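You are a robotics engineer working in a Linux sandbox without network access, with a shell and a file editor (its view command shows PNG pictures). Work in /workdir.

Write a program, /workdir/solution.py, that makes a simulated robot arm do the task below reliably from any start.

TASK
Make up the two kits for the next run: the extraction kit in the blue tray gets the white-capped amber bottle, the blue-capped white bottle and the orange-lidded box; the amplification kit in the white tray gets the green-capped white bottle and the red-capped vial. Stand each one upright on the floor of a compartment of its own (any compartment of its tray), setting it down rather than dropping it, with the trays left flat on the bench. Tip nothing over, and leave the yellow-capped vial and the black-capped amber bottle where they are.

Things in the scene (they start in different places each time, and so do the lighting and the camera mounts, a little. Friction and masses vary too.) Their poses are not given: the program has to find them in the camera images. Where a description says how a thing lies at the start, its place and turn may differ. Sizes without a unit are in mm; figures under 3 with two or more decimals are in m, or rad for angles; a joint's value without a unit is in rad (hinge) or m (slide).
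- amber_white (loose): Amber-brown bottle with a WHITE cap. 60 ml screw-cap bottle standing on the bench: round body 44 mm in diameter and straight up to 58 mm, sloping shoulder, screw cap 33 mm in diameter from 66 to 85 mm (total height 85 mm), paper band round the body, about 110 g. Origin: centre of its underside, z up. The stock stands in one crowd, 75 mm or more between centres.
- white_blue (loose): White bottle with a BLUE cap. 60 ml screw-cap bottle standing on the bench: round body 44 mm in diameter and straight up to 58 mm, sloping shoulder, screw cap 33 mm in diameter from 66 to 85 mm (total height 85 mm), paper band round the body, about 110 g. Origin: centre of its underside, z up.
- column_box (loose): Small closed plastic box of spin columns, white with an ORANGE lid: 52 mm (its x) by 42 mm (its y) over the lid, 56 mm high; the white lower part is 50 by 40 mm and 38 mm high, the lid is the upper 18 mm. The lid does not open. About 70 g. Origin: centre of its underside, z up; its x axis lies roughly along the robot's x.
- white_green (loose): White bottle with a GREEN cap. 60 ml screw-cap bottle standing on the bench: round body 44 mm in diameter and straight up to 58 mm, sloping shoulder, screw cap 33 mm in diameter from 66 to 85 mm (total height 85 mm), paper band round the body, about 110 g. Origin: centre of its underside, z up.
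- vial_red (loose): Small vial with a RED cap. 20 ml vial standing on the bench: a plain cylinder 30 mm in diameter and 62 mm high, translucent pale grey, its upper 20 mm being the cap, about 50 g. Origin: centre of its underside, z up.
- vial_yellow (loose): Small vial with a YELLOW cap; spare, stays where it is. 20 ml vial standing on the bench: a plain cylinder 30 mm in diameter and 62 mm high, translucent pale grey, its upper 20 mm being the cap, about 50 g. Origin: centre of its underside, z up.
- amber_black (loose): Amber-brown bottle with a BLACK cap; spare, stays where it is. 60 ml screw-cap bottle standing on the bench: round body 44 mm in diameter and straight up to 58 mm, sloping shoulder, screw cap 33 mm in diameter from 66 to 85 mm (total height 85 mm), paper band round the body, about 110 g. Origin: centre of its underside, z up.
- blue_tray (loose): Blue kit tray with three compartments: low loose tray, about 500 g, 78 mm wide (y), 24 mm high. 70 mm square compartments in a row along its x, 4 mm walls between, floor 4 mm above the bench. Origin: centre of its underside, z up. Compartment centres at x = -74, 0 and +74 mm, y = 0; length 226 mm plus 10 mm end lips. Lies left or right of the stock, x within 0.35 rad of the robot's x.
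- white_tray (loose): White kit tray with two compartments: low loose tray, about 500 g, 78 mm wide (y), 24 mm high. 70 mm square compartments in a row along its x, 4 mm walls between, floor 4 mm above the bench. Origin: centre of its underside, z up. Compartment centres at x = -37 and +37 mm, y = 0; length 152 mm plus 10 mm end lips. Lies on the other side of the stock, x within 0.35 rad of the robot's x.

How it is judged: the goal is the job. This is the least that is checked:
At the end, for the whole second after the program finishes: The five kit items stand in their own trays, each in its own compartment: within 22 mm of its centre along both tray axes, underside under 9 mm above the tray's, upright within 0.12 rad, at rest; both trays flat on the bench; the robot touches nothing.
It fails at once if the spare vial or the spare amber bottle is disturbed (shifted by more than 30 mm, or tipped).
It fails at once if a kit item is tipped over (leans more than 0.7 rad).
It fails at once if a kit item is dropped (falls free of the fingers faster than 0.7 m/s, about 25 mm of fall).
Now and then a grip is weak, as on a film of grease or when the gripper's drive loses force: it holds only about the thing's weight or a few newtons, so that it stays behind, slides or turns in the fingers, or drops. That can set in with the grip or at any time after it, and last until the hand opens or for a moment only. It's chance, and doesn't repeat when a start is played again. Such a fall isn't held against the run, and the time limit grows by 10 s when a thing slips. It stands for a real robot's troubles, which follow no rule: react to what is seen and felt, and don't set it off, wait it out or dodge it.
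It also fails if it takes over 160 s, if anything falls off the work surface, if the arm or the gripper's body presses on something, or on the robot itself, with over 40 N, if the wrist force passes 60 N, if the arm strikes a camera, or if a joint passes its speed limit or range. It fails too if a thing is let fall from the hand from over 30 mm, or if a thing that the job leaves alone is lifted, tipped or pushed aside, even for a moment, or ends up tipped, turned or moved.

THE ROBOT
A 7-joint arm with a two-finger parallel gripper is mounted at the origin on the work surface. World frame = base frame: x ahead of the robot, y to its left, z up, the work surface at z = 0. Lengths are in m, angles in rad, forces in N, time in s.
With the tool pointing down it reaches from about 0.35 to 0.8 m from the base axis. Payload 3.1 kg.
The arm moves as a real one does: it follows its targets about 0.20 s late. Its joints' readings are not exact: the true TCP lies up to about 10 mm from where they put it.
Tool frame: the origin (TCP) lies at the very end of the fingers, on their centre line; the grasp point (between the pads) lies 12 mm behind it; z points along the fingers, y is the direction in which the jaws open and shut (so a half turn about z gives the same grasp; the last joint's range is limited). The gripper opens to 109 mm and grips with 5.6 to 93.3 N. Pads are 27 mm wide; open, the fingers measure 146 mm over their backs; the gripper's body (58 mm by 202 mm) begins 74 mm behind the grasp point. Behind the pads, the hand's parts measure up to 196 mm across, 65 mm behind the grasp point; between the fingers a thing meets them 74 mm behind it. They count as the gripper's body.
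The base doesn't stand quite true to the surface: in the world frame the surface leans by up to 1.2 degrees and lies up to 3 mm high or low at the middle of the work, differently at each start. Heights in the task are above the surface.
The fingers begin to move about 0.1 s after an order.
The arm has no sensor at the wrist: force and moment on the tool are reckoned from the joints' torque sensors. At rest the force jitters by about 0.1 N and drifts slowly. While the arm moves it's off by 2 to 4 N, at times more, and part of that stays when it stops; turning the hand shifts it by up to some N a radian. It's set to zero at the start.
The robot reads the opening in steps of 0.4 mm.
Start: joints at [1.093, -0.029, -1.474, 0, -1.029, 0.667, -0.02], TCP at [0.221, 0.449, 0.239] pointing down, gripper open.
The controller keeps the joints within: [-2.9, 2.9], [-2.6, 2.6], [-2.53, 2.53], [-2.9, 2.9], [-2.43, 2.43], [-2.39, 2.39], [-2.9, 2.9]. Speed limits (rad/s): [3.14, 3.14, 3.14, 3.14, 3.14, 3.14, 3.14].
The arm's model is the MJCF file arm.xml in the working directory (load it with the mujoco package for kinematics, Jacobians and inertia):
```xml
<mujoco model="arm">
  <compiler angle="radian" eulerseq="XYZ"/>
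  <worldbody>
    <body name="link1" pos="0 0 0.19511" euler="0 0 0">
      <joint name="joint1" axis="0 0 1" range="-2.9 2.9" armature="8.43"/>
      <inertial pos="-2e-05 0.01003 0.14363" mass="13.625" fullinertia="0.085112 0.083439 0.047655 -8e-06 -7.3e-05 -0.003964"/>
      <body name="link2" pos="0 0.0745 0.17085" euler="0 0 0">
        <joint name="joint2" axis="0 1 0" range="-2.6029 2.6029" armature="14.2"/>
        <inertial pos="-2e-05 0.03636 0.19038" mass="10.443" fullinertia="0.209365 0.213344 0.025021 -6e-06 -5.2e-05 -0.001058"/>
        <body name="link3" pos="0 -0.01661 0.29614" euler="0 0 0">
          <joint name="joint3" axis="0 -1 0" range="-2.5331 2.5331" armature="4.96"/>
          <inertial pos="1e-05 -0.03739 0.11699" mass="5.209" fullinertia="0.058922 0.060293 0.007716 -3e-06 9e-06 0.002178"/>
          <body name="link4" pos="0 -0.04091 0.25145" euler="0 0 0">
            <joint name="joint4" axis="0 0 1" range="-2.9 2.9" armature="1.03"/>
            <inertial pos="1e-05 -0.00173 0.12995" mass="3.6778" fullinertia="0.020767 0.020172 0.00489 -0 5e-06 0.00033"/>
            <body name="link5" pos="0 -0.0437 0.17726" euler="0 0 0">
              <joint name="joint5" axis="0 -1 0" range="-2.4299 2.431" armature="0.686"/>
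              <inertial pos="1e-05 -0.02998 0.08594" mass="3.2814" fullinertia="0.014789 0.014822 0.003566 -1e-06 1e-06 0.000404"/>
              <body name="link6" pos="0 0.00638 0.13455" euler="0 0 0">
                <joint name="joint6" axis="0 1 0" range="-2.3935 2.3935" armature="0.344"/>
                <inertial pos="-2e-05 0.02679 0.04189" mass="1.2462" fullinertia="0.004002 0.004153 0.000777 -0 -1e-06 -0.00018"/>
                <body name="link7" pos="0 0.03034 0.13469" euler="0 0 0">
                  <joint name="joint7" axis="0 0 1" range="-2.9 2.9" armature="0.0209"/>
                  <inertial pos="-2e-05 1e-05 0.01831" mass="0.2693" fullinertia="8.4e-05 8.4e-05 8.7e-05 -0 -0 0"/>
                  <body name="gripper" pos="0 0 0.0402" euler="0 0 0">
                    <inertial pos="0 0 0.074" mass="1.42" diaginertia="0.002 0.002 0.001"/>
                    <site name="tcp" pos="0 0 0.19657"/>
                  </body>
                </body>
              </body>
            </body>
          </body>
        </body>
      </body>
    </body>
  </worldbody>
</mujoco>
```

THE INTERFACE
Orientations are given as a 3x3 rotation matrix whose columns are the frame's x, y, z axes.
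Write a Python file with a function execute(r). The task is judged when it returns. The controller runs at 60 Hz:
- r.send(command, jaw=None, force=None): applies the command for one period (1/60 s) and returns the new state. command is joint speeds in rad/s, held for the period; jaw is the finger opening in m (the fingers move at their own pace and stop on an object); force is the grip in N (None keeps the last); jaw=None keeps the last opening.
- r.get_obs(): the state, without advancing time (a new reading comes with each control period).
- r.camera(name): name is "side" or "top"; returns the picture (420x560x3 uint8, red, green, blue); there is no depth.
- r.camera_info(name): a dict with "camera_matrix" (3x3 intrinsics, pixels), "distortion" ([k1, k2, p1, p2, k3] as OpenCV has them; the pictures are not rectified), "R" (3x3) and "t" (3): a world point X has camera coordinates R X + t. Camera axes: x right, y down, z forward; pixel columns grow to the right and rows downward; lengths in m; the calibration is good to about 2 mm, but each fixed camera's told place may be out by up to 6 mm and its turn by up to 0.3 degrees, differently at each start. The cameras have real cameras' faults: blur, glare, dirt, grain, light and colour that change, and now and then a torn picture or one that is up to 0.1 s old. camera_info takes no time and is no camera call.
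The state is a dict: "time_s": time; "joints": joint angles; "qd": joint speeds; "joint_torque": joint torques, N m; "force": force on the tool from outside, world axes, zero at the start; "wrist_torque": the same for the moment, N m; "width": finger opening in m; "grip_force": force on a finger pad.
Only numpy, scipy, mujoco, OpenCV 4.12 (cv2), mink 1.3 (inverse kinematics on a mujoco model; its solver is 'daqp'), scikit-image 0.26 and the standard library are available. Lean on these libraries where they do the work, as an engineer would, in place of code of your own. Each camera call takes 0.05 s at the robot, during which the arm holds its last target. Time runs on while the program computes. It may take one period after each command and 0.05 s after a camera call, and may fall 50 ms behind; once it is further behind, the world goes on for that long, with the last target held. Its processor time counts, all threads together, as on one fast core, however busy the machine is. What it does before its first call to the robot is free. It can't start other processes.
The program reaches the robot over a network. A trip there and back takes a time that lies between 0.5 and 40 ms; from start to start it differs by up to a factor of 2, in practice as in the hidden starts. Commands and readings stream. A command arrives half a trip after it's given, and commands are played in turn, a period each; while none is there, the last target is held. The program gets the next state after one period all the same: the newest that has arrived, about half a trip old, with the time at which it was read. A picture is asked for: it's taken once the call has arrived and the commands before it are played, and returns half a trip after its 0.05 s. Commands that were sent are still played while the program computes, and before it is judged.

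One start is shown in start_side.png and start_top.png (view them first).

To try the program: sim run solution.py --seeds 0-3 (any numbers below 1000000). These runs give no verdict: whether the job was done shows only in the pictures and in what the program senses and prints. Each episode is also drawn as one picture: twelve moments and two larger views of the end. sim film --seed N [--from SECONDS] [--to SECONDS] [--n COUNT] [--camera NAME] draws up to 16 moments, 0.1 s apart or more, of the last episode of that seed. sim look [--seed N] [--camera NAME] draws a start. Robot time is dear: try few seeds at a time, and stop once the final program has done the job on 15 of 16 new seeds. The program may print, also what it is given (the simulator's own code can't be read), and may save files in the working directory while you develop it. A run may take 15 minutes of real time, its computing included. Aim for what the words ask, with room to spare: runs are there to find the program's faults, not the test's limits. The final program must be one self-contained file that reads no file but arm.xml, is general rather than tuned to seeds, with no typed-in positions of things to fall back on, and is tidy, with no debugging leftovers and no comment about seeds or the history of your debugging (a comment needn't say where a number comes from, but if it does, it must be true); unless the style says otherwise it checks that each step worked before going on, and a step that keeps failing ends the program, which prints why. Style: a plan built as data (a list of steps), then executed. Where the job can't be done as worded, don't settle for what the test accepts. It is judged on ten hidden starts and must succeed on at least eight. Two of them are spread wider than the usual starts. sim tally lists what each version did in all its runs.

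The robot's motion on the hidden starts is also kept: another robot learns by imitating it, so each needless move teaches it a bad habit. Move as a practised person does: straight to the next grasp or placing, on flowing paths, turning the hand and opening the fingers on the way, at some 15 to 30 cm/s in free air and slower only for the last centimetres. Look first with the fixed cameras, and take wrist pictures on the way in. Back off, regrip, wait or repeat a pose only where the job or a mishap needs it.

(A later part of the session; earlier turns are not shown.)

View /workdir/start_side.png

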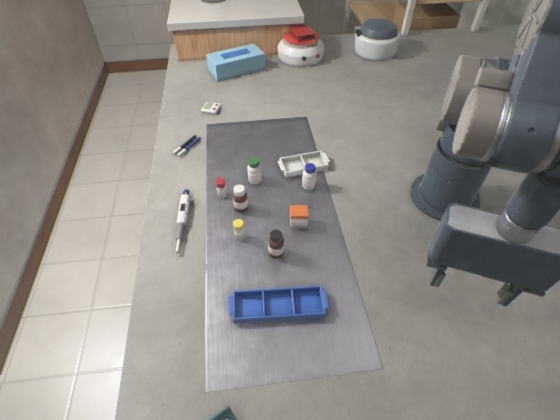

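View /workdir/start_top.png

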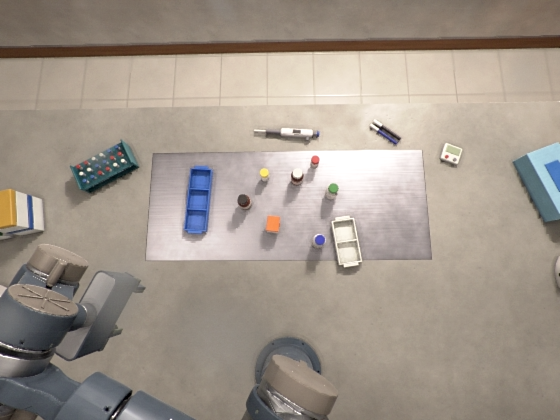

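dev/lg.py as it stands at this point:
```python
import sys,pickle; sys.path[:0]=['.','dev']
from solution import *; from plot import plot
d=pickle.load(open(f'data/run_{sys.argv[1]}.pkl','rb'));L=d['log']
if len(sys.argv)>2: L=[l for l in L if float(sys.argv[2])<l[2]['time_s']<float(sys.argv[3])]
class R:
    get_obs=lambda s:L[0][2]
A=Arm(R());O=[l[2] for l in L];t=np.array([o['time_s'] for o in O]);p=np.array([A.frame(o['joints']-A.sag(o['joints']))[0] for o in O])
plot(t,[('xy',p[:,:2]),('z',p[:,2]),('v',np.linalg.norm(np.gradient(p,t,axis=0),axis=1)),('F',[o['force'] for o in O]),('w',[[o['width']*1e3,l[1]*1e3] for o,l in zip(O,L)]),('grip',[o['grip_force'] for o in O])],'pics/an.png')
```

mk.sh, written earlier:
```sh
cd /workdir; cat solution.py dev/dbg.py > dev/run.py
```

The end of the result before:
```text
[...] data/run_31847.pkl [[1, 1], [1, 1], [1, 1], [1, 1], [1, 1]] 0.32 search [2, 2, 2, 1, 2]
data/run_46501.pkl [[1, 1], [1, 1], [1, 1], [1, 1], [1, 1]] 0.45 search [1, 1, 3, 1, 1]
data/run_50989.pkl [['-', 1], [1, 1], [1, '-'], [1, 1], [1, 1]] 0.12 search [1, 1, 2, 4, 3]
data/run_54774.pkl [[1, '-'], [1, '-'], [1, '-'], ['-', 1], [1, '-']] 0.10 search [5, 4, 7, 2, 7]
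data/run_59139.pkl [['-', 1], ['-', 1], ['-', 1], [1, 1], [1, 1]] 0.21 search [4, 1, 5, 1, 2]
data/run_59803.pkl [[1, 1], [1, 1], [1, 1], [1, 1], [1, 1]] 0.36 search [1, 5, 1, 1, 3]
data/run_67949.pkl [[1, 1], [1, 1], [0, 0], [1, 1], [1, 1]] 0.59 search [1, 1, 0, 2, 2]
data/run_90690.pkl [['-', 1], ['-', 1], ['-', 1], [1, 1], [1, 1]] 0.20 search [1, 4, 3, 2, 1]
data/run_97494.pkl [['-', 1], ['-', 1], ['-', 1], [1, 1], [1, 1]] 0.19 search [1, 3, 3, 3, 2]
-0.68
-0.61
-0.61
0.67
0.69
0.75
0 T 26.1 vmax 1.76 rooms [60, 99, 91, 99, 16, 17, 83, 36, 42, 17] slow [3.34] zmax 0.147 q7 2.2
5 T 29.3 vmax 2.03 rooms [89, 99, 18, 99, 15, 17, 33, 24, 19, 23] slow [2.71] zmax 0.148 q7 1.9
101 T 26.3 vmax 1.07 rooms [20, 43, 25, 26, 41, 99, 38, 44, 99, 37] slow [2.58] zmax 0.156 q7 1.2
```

```bash
cd /workdir && sim run solution.py --seeds 301,310-317
```

```text
seed 301: ran (31.22 s, 0.72 s of it while the program computed)
  peaks (forces smoothed over 0.04 s; joint_speed as a share of its limit): {'wrist_N': 17.53, 'joint_speed': 0.26}
  printed:
    Both kits are made up.
seed 310: ran (29.14 s, 0.75 s of it while the program computed)
  peaks (forces smoothed over 0.04 s; joint_speed as a share of its limit): {'wrist_N': 21.29, 'joint_speed': 0.4}
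  printed:
    Both kits are made up.
seed 311: ran (32.31 s, 0.61 s of it while the program computed)
  peaks (forces smoothed over 0.04 s; joint_speed as a share of its limit): {'wrist_N': 17.96, 'joint_speed': 0.2}
  printed:
    place went wrong, white_blue: the grip gave way
    Both kits are made up.
seed 312: ran (32.35 s, 0.72 s of it while the program computed)
  peaks (forces smoothed over 0.04 s; joint_speed as a share of its limit): {'wrist_N': 20.0, 'joint_speed': 0.26}
  printed:
    Both kits are made up.
seed 313: ran (32.87 s, 0.78 s of it while the program computed)
  peaks (forces smoothed over 0.04 s; joint_speed as a share of its limit): {'wrist_N': 20.79, 'joint_speed': 0.25}
  printed:
    place went wrong, white_green: the grip gave way
    Both kits are made up.
seed 314: ran (30.17 s, 0.72 s of it while the program computed)
  peaks (forces smoothed over 0.04 s; joint_speed as a share of its limit): {'wrist_N': 18.44, 'joint_speed': 0.28}
  printed:
    Both kits are made up.
seed 315: ran (27.66 s, 0.62 s of it while the program computed)
  peaks (forces smoothed over 0.04 s; joint_speed as a share of its limit): {'wrist_N': 22.02, 'joint_speed': 0.41}
  printed:
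    Both kits are made up.
seed 316: ran (30.49 s, 0.75 s of it while the program computed)
  peaks (forces smoothed over 0.04 s; joint_speed as a share of its limit): {'wrist_N': 16.87, 'joint_speed': 0.26}
  printed:
    Both kits are made up.
seed 317: ran (29.28 s, 0.63 s of it while the program computed)
  peaks (forces smoothed over 0.04 s; joint_speed as a share of its limit): {'wrist_N': 20.07, 'joint_speed': 0.2}
  printed:
    Both kits are made up.
seed 301 drawn, picture: /workdir/pics/film_128_301.png
seed 310 drawn, picture: /workdir/pics/film_128_310.png
seed 311 drawn, picture: /workdir/pics/film_128_311.png
seed 312 drawn, picture: /workdir/pics/film_128_312.png
seed 313 drawn, picture: /workdir/pics/film_128_313.png
seed 314 drawn, picture: /workdir/pics/film_128_314.png
seed 315 drawn, picture: /workdir/pics/film_128_315.png
seed 316 drawn, picture: /workdir/pics/film_128_316.png
seed 317 drawn, picture: /workdir/pics/film_128_317.png
9 run
```

```bash
cd /workdir && cat > dev/ends.py <<'E'
import sys,cv2,numpy as np
t=[]
for f in sys.argv[1:]:
    im=cv2.imread(f)[675:];a=im[110:340,110:490];b=im[100:400,780:1060]
    a=cv2.resize(a,None,fx=1.6,fy=1.6,interpolation=cv2.INTER_CUBIC);b=cv2.resize(b,(343,368),interpolation=cv2.INTER_CUBIC)
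    x=np.hstack([a,b]);cv2.putText(x,f[-7:-4],(5,25),0,.9,(0,255,255),2);t.append(x)
t+=[t[0]*0]*(len(t)%2)
cv2.imwrite('pics/ends.png',np.vstack([np.hstack(t[i:i+2]) for i in range(0,len(t),2)]))
E
python dev/ends.py pics/film_128_31?.png
```

View /workdir/pics/ends.png

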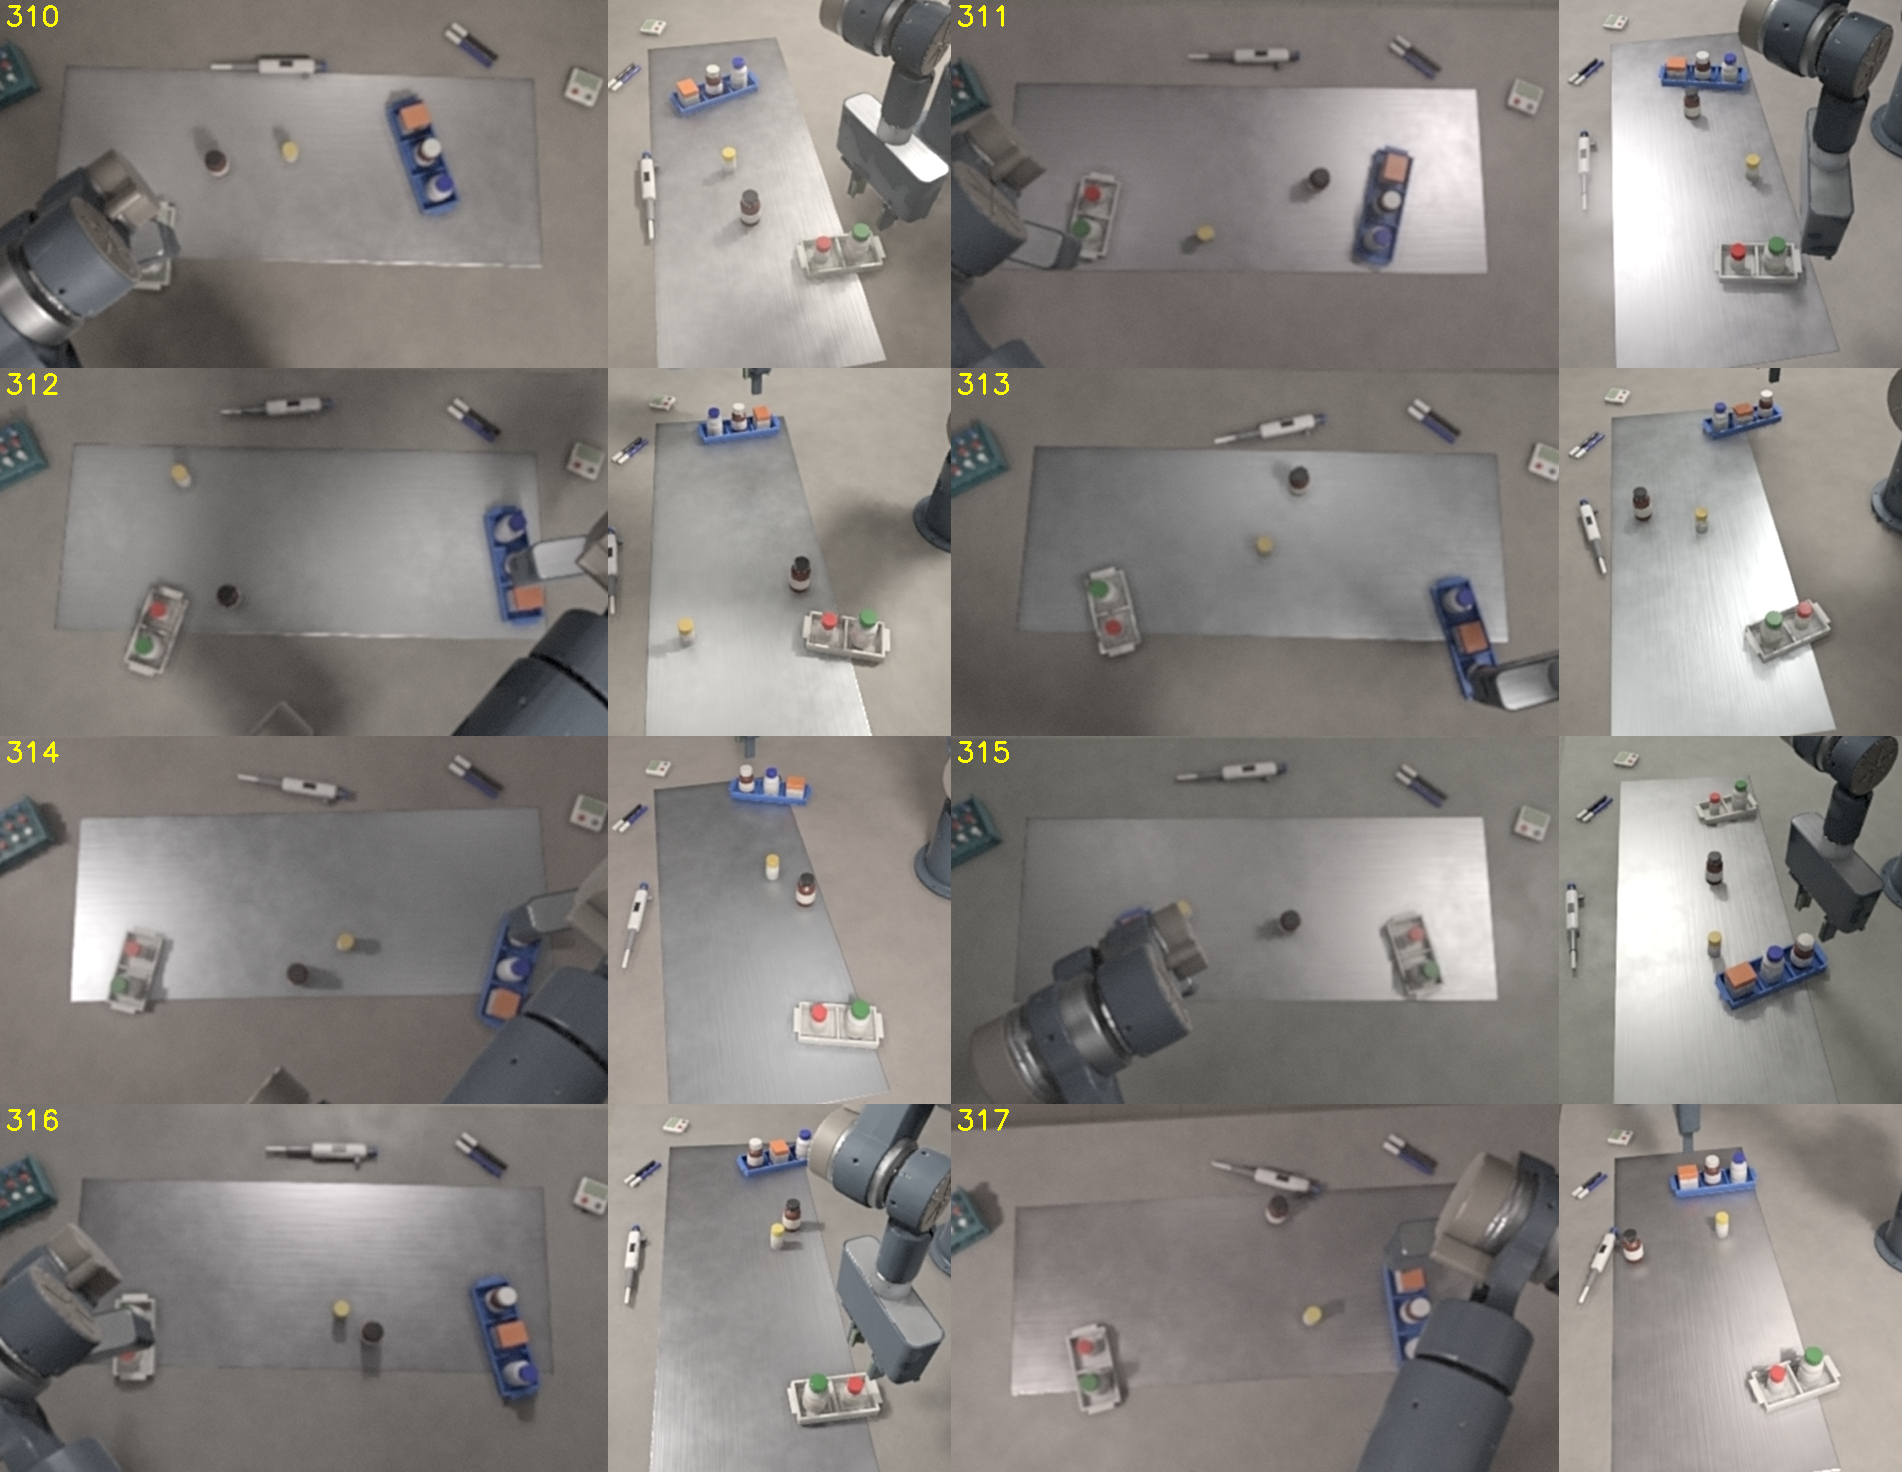

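```bash
cd /workdir && sim run solution.py --seeds 318-325 | tee dev/last.log | grep -v drawn; python dev/ends.py $(grep -o 'pics/film.*png' dev/last.log); sim tally | tail -4
```

View /workdir/pics/ends.png

```text
seed 318: ran (31.16 s, 0.64 s of it while the program computed)
  peaks (forces smoothed over 0.04 s; joint_speed as a share of its limit): {'wrist_N': 20.68, 'joint_speed': 0.31}
  printed:
    Both kits are made up.
seed 319: ran (33.07 s, 0.82 s of it while the program computed)
  peaks (forces smoothed over 0.04 s; joint_speed as a share of its limit): {'wrist_N': 17.57, 'joint_speed': 0.3}
  printed:
    place went wrong, vial_red: the grip gave way
    place went wrong, vial_red: the grip gave way
    place went wrong, vial_red: the grip gave way
    Both kits are made up.
seed 320: ran (28.31 s, 0.5 s of it while the program computed)
  peaks (forces smoothed over 0.04 s; joint_speed as a share of its limit): {'wrist_N': 20.55, 'joint_speed': 0.33}
  printed:
    Both kits are made up.
seed 321: ran (30.39 s, 0.54 s of it while the program computed)
  peaks (forces smoothed over 0.04 s; joint_speed as a share of its limit): {'wrist_N': 17.62, 'joint_speed': 0.23}
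  printed:
    Both kits are made up.
seed 322: ran (27.15 s, 0.57 s of it while the program computed)
  peaks (forces smoothed over 0.04 s; joint_speed as a share of its limit): {'wrist_N': 19.9, 'joint_speed': 0.26}
  printed:
    Both kits are made up.
seed 323: ran (26.71 s, 0.62 s of it while the program computed)
  peaks (forces smoothed over 0.04 s; joint_speed as a share of its limit): {'wrist_N': 21.47, 'joint_speed': 0.44}
  printed:
    Both kits are made up.
seed 324: ran (31.71 s, 0.69 s of it while the program computed)
  peaks (forces smoothed over 0.04 s; joint_speed as a share of its limit): {'wrist_N': 16.56, 'joint_speed': 0.41}
  printed:
    Both kits are made up.
seed 325: ran (30.63 s, 0.69 s of it while the program computed)
  peaks (forces smoothed over 0.04 s; joint_speed as a share of its limit): {'wrist_N': 16.17, 'joint_speed': 0.4}
  printed:
    place went wrong, vial_red: the grip gave way
    Both kits are made up.
8 run
version 10, dev/drop.py: 4 runs, on seeds 203-206; peak wrist force 33 N, highest fall 54 mm, largest shift of a thing to be left alone 0 mm
version 11, solution.py: 8 runs, on seeds 300-307; peak wrist force 35 N, highest fall 0 mm, largest shift of a thing to be left alone 0 mm
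version 12, dev/run.py: 2 runs, on seeds 301,305; peak wrist force 19 N, highest fall 0 mm, largest shift of a thing to be left alone 0 mm
version 13, solution.py as it stands: 17 runs, on seeds 301,310-325; peak wrist force 22 N, highest fall 0 mm, largest shift of a thing to be left alone 0 mm
```

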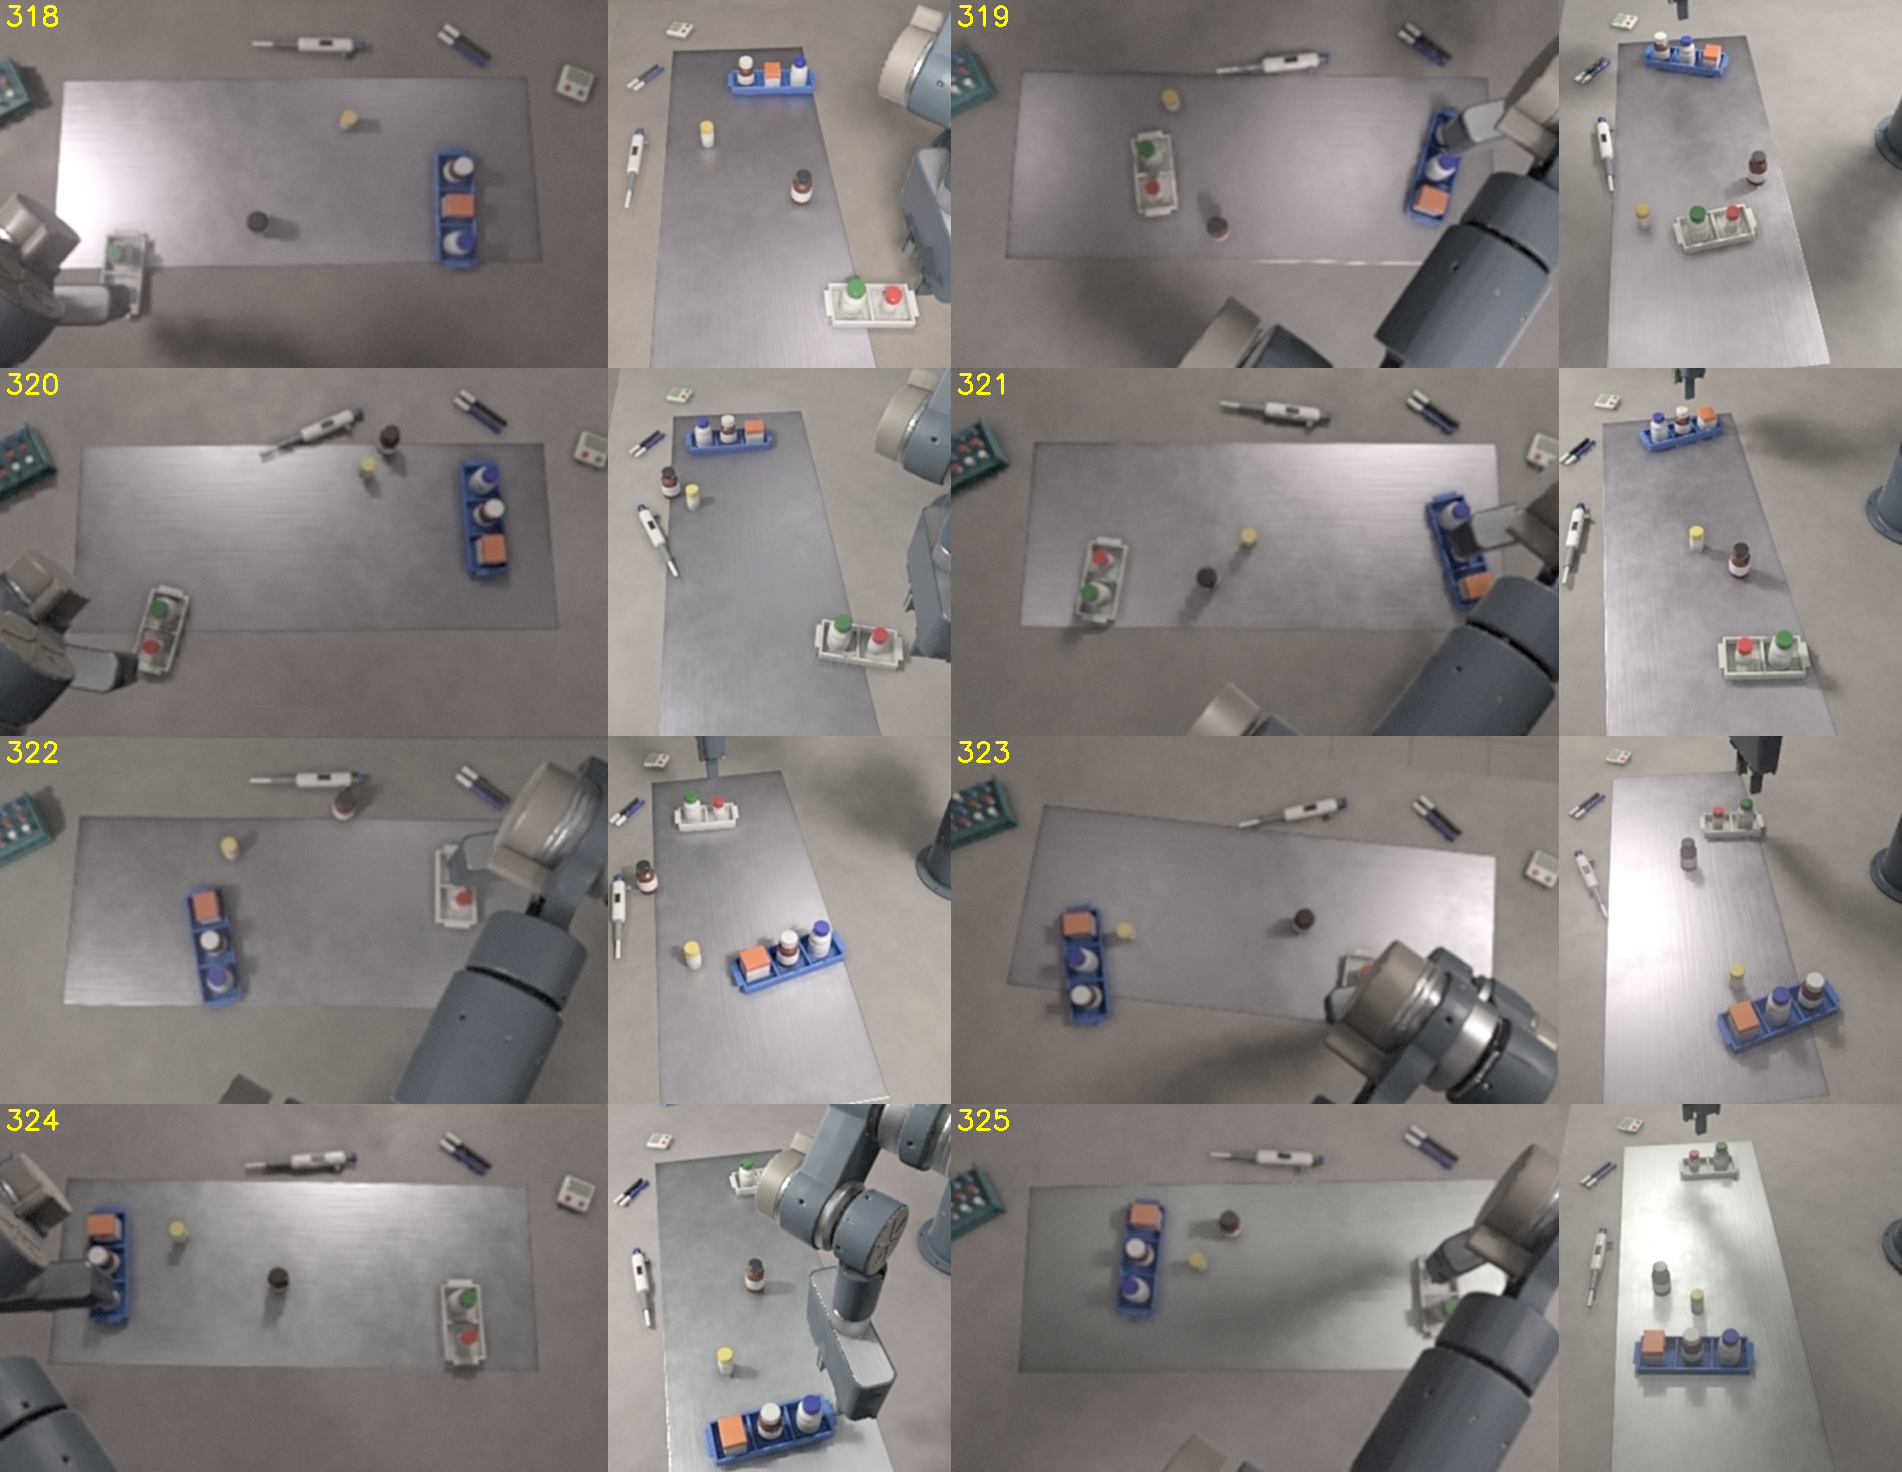

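View /workdir/pics/film_136_319.png

```bash
cd /workdir && grep drawn dev/last.log | grep 319
```

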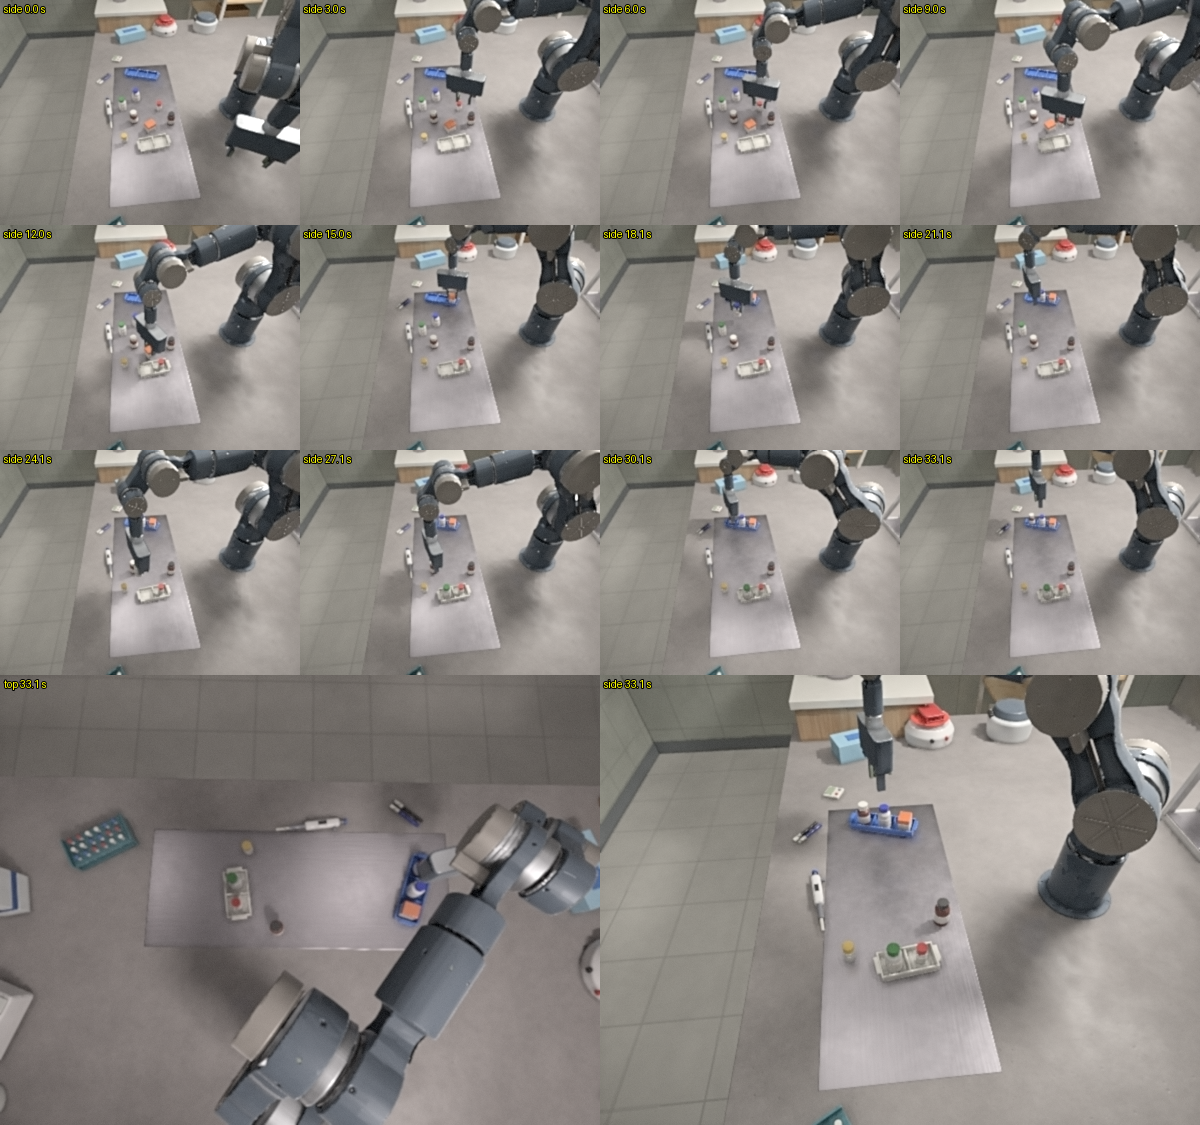

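```text
seed 319 drawn, picture: /workdir/pics/film_136_319.png
```

```bash
cd /workdir && sh dev/mk.sh && sim run dev/run.py --seeds 319 | cut -c1-260
```

```text
seed 319: ran (31.76 s, 0.77 s of it while the program computed)
  peaks (forces smoothed over 0.04 s; joint_speed as a share of its limit): {'wrist_N': 16.54, 'joint_speed': 0.3}
  printed:
    4.0 pick vial_red [ 0.474 -0.037] w=29.4 room=58 F=20.0 yaw=4.28 | 6.2 lower [0.497 0.201] room=37 yaw=4.28 early 1.3
    8.2 pick column_box [0.543 0.107] w=42.0 room=35 F=20.0 yaw=3.67 | 11.1 lower [ 0.484 -0.352] room=205 yaw=4.40 early 0.5
    13.6 pick white_blue [ 0.607 -0.137] w=43.4 room=57 F=20.0 yaw=4.36 | 15.9 lower [ 0.554 -0.375] room=16 yaw=3.40 early 1.0
    18.8 pick white_green [ 0.693 -0.069] w=43.4 room=50 F=20.0 yaw=3.40 | 21.4 lower [0.57  0.212] room=44 yaw=3.40 early 3.3
    23.8 pick amber_white [0.629 0.04 ] w=43.4 room=83 F=20.0 yaw=3.40 | 23.9 lower [ 0.625 -0.397] room=26 yaw=3.40 early None
    24.3 lower [0.629 0.04 ] room=83 yaw=3.40 early 1.4
    place went wrong, amber_white: the grip gave way
    24.9 pick amber_white [0.629 0.04 ] w=43.4 room=83 F=20.0 yaw=3.40 | 25.1 lower [ 0.625 -0.397] room=26 yaw=3.40 early None
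    25.5 lower [0.629 0.04 ] room=83 yaw=3.40 early 1.2
    place went wrong, amber_white: the grip gave way
    26.1 pick amber_white [0.629 0.04 ] w=43.4 room=83 F=20.0 yaw=3.40 | 29.0 lower [ 0.625 -0.397] room=26 yaw=3.40 early -1.5
      seen amber_white [0.6] [-4. -2.  0.];  seen white_blue [0.79, 0.57] [-2.  0.  0.];  seen column_box [0.88] [-4. -4.  0.];  seen white_green [0.9, 0.79] [0. 2. 0.];  seen vial_red [0.93, 0.87] [0. 0. 0.];Both kits are made up.
    dips [(3.7, 0.0), (23.9, 9.6), (25.1, 4.2)]
    id 65236 t 30.5
seed 319 drawn, picture: /workdir/pics/film_137_319.png
1 run
```

```bash
cd /workdir && python dev/lg.py 65236 23.2 27
```

View /workdir/pics/an.png

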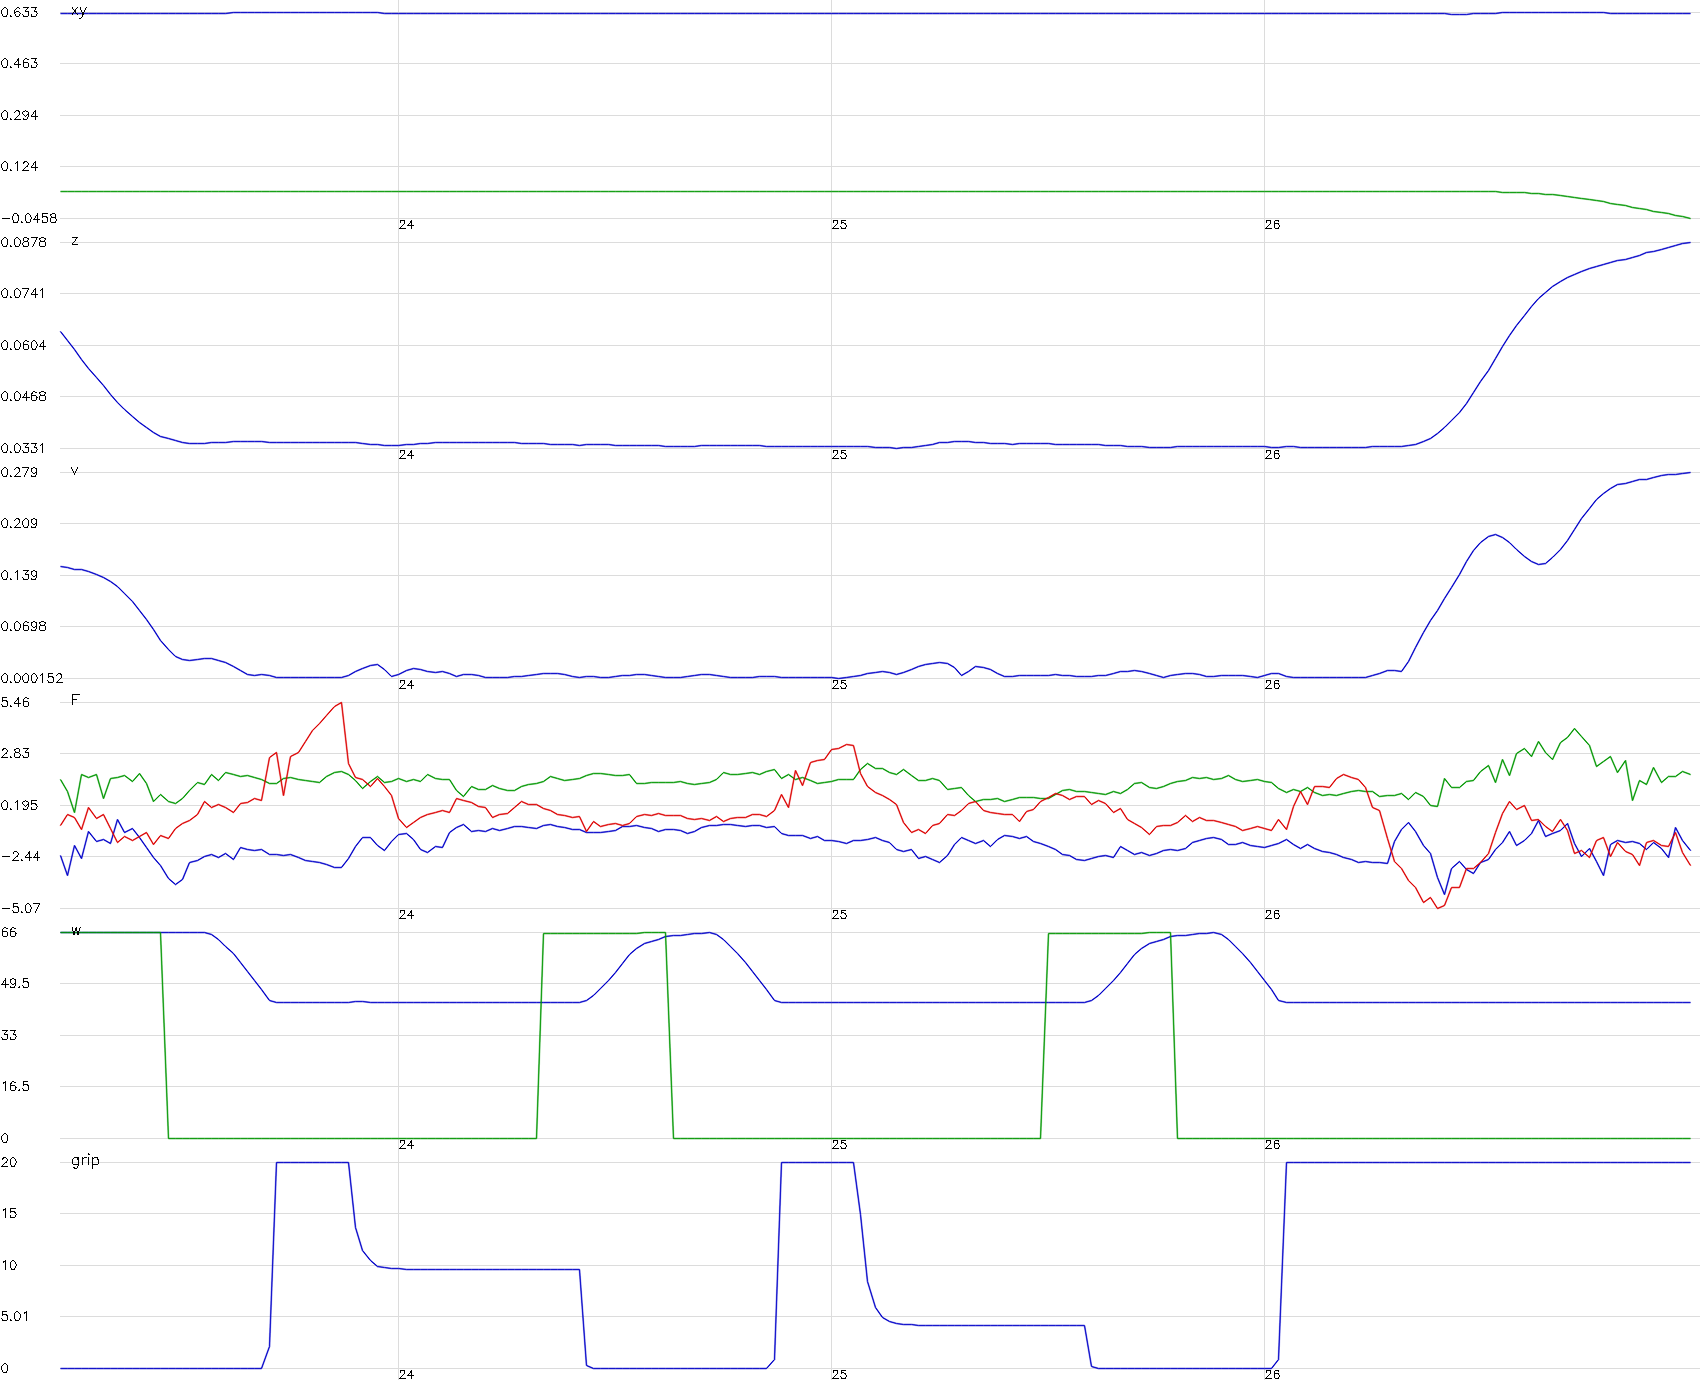

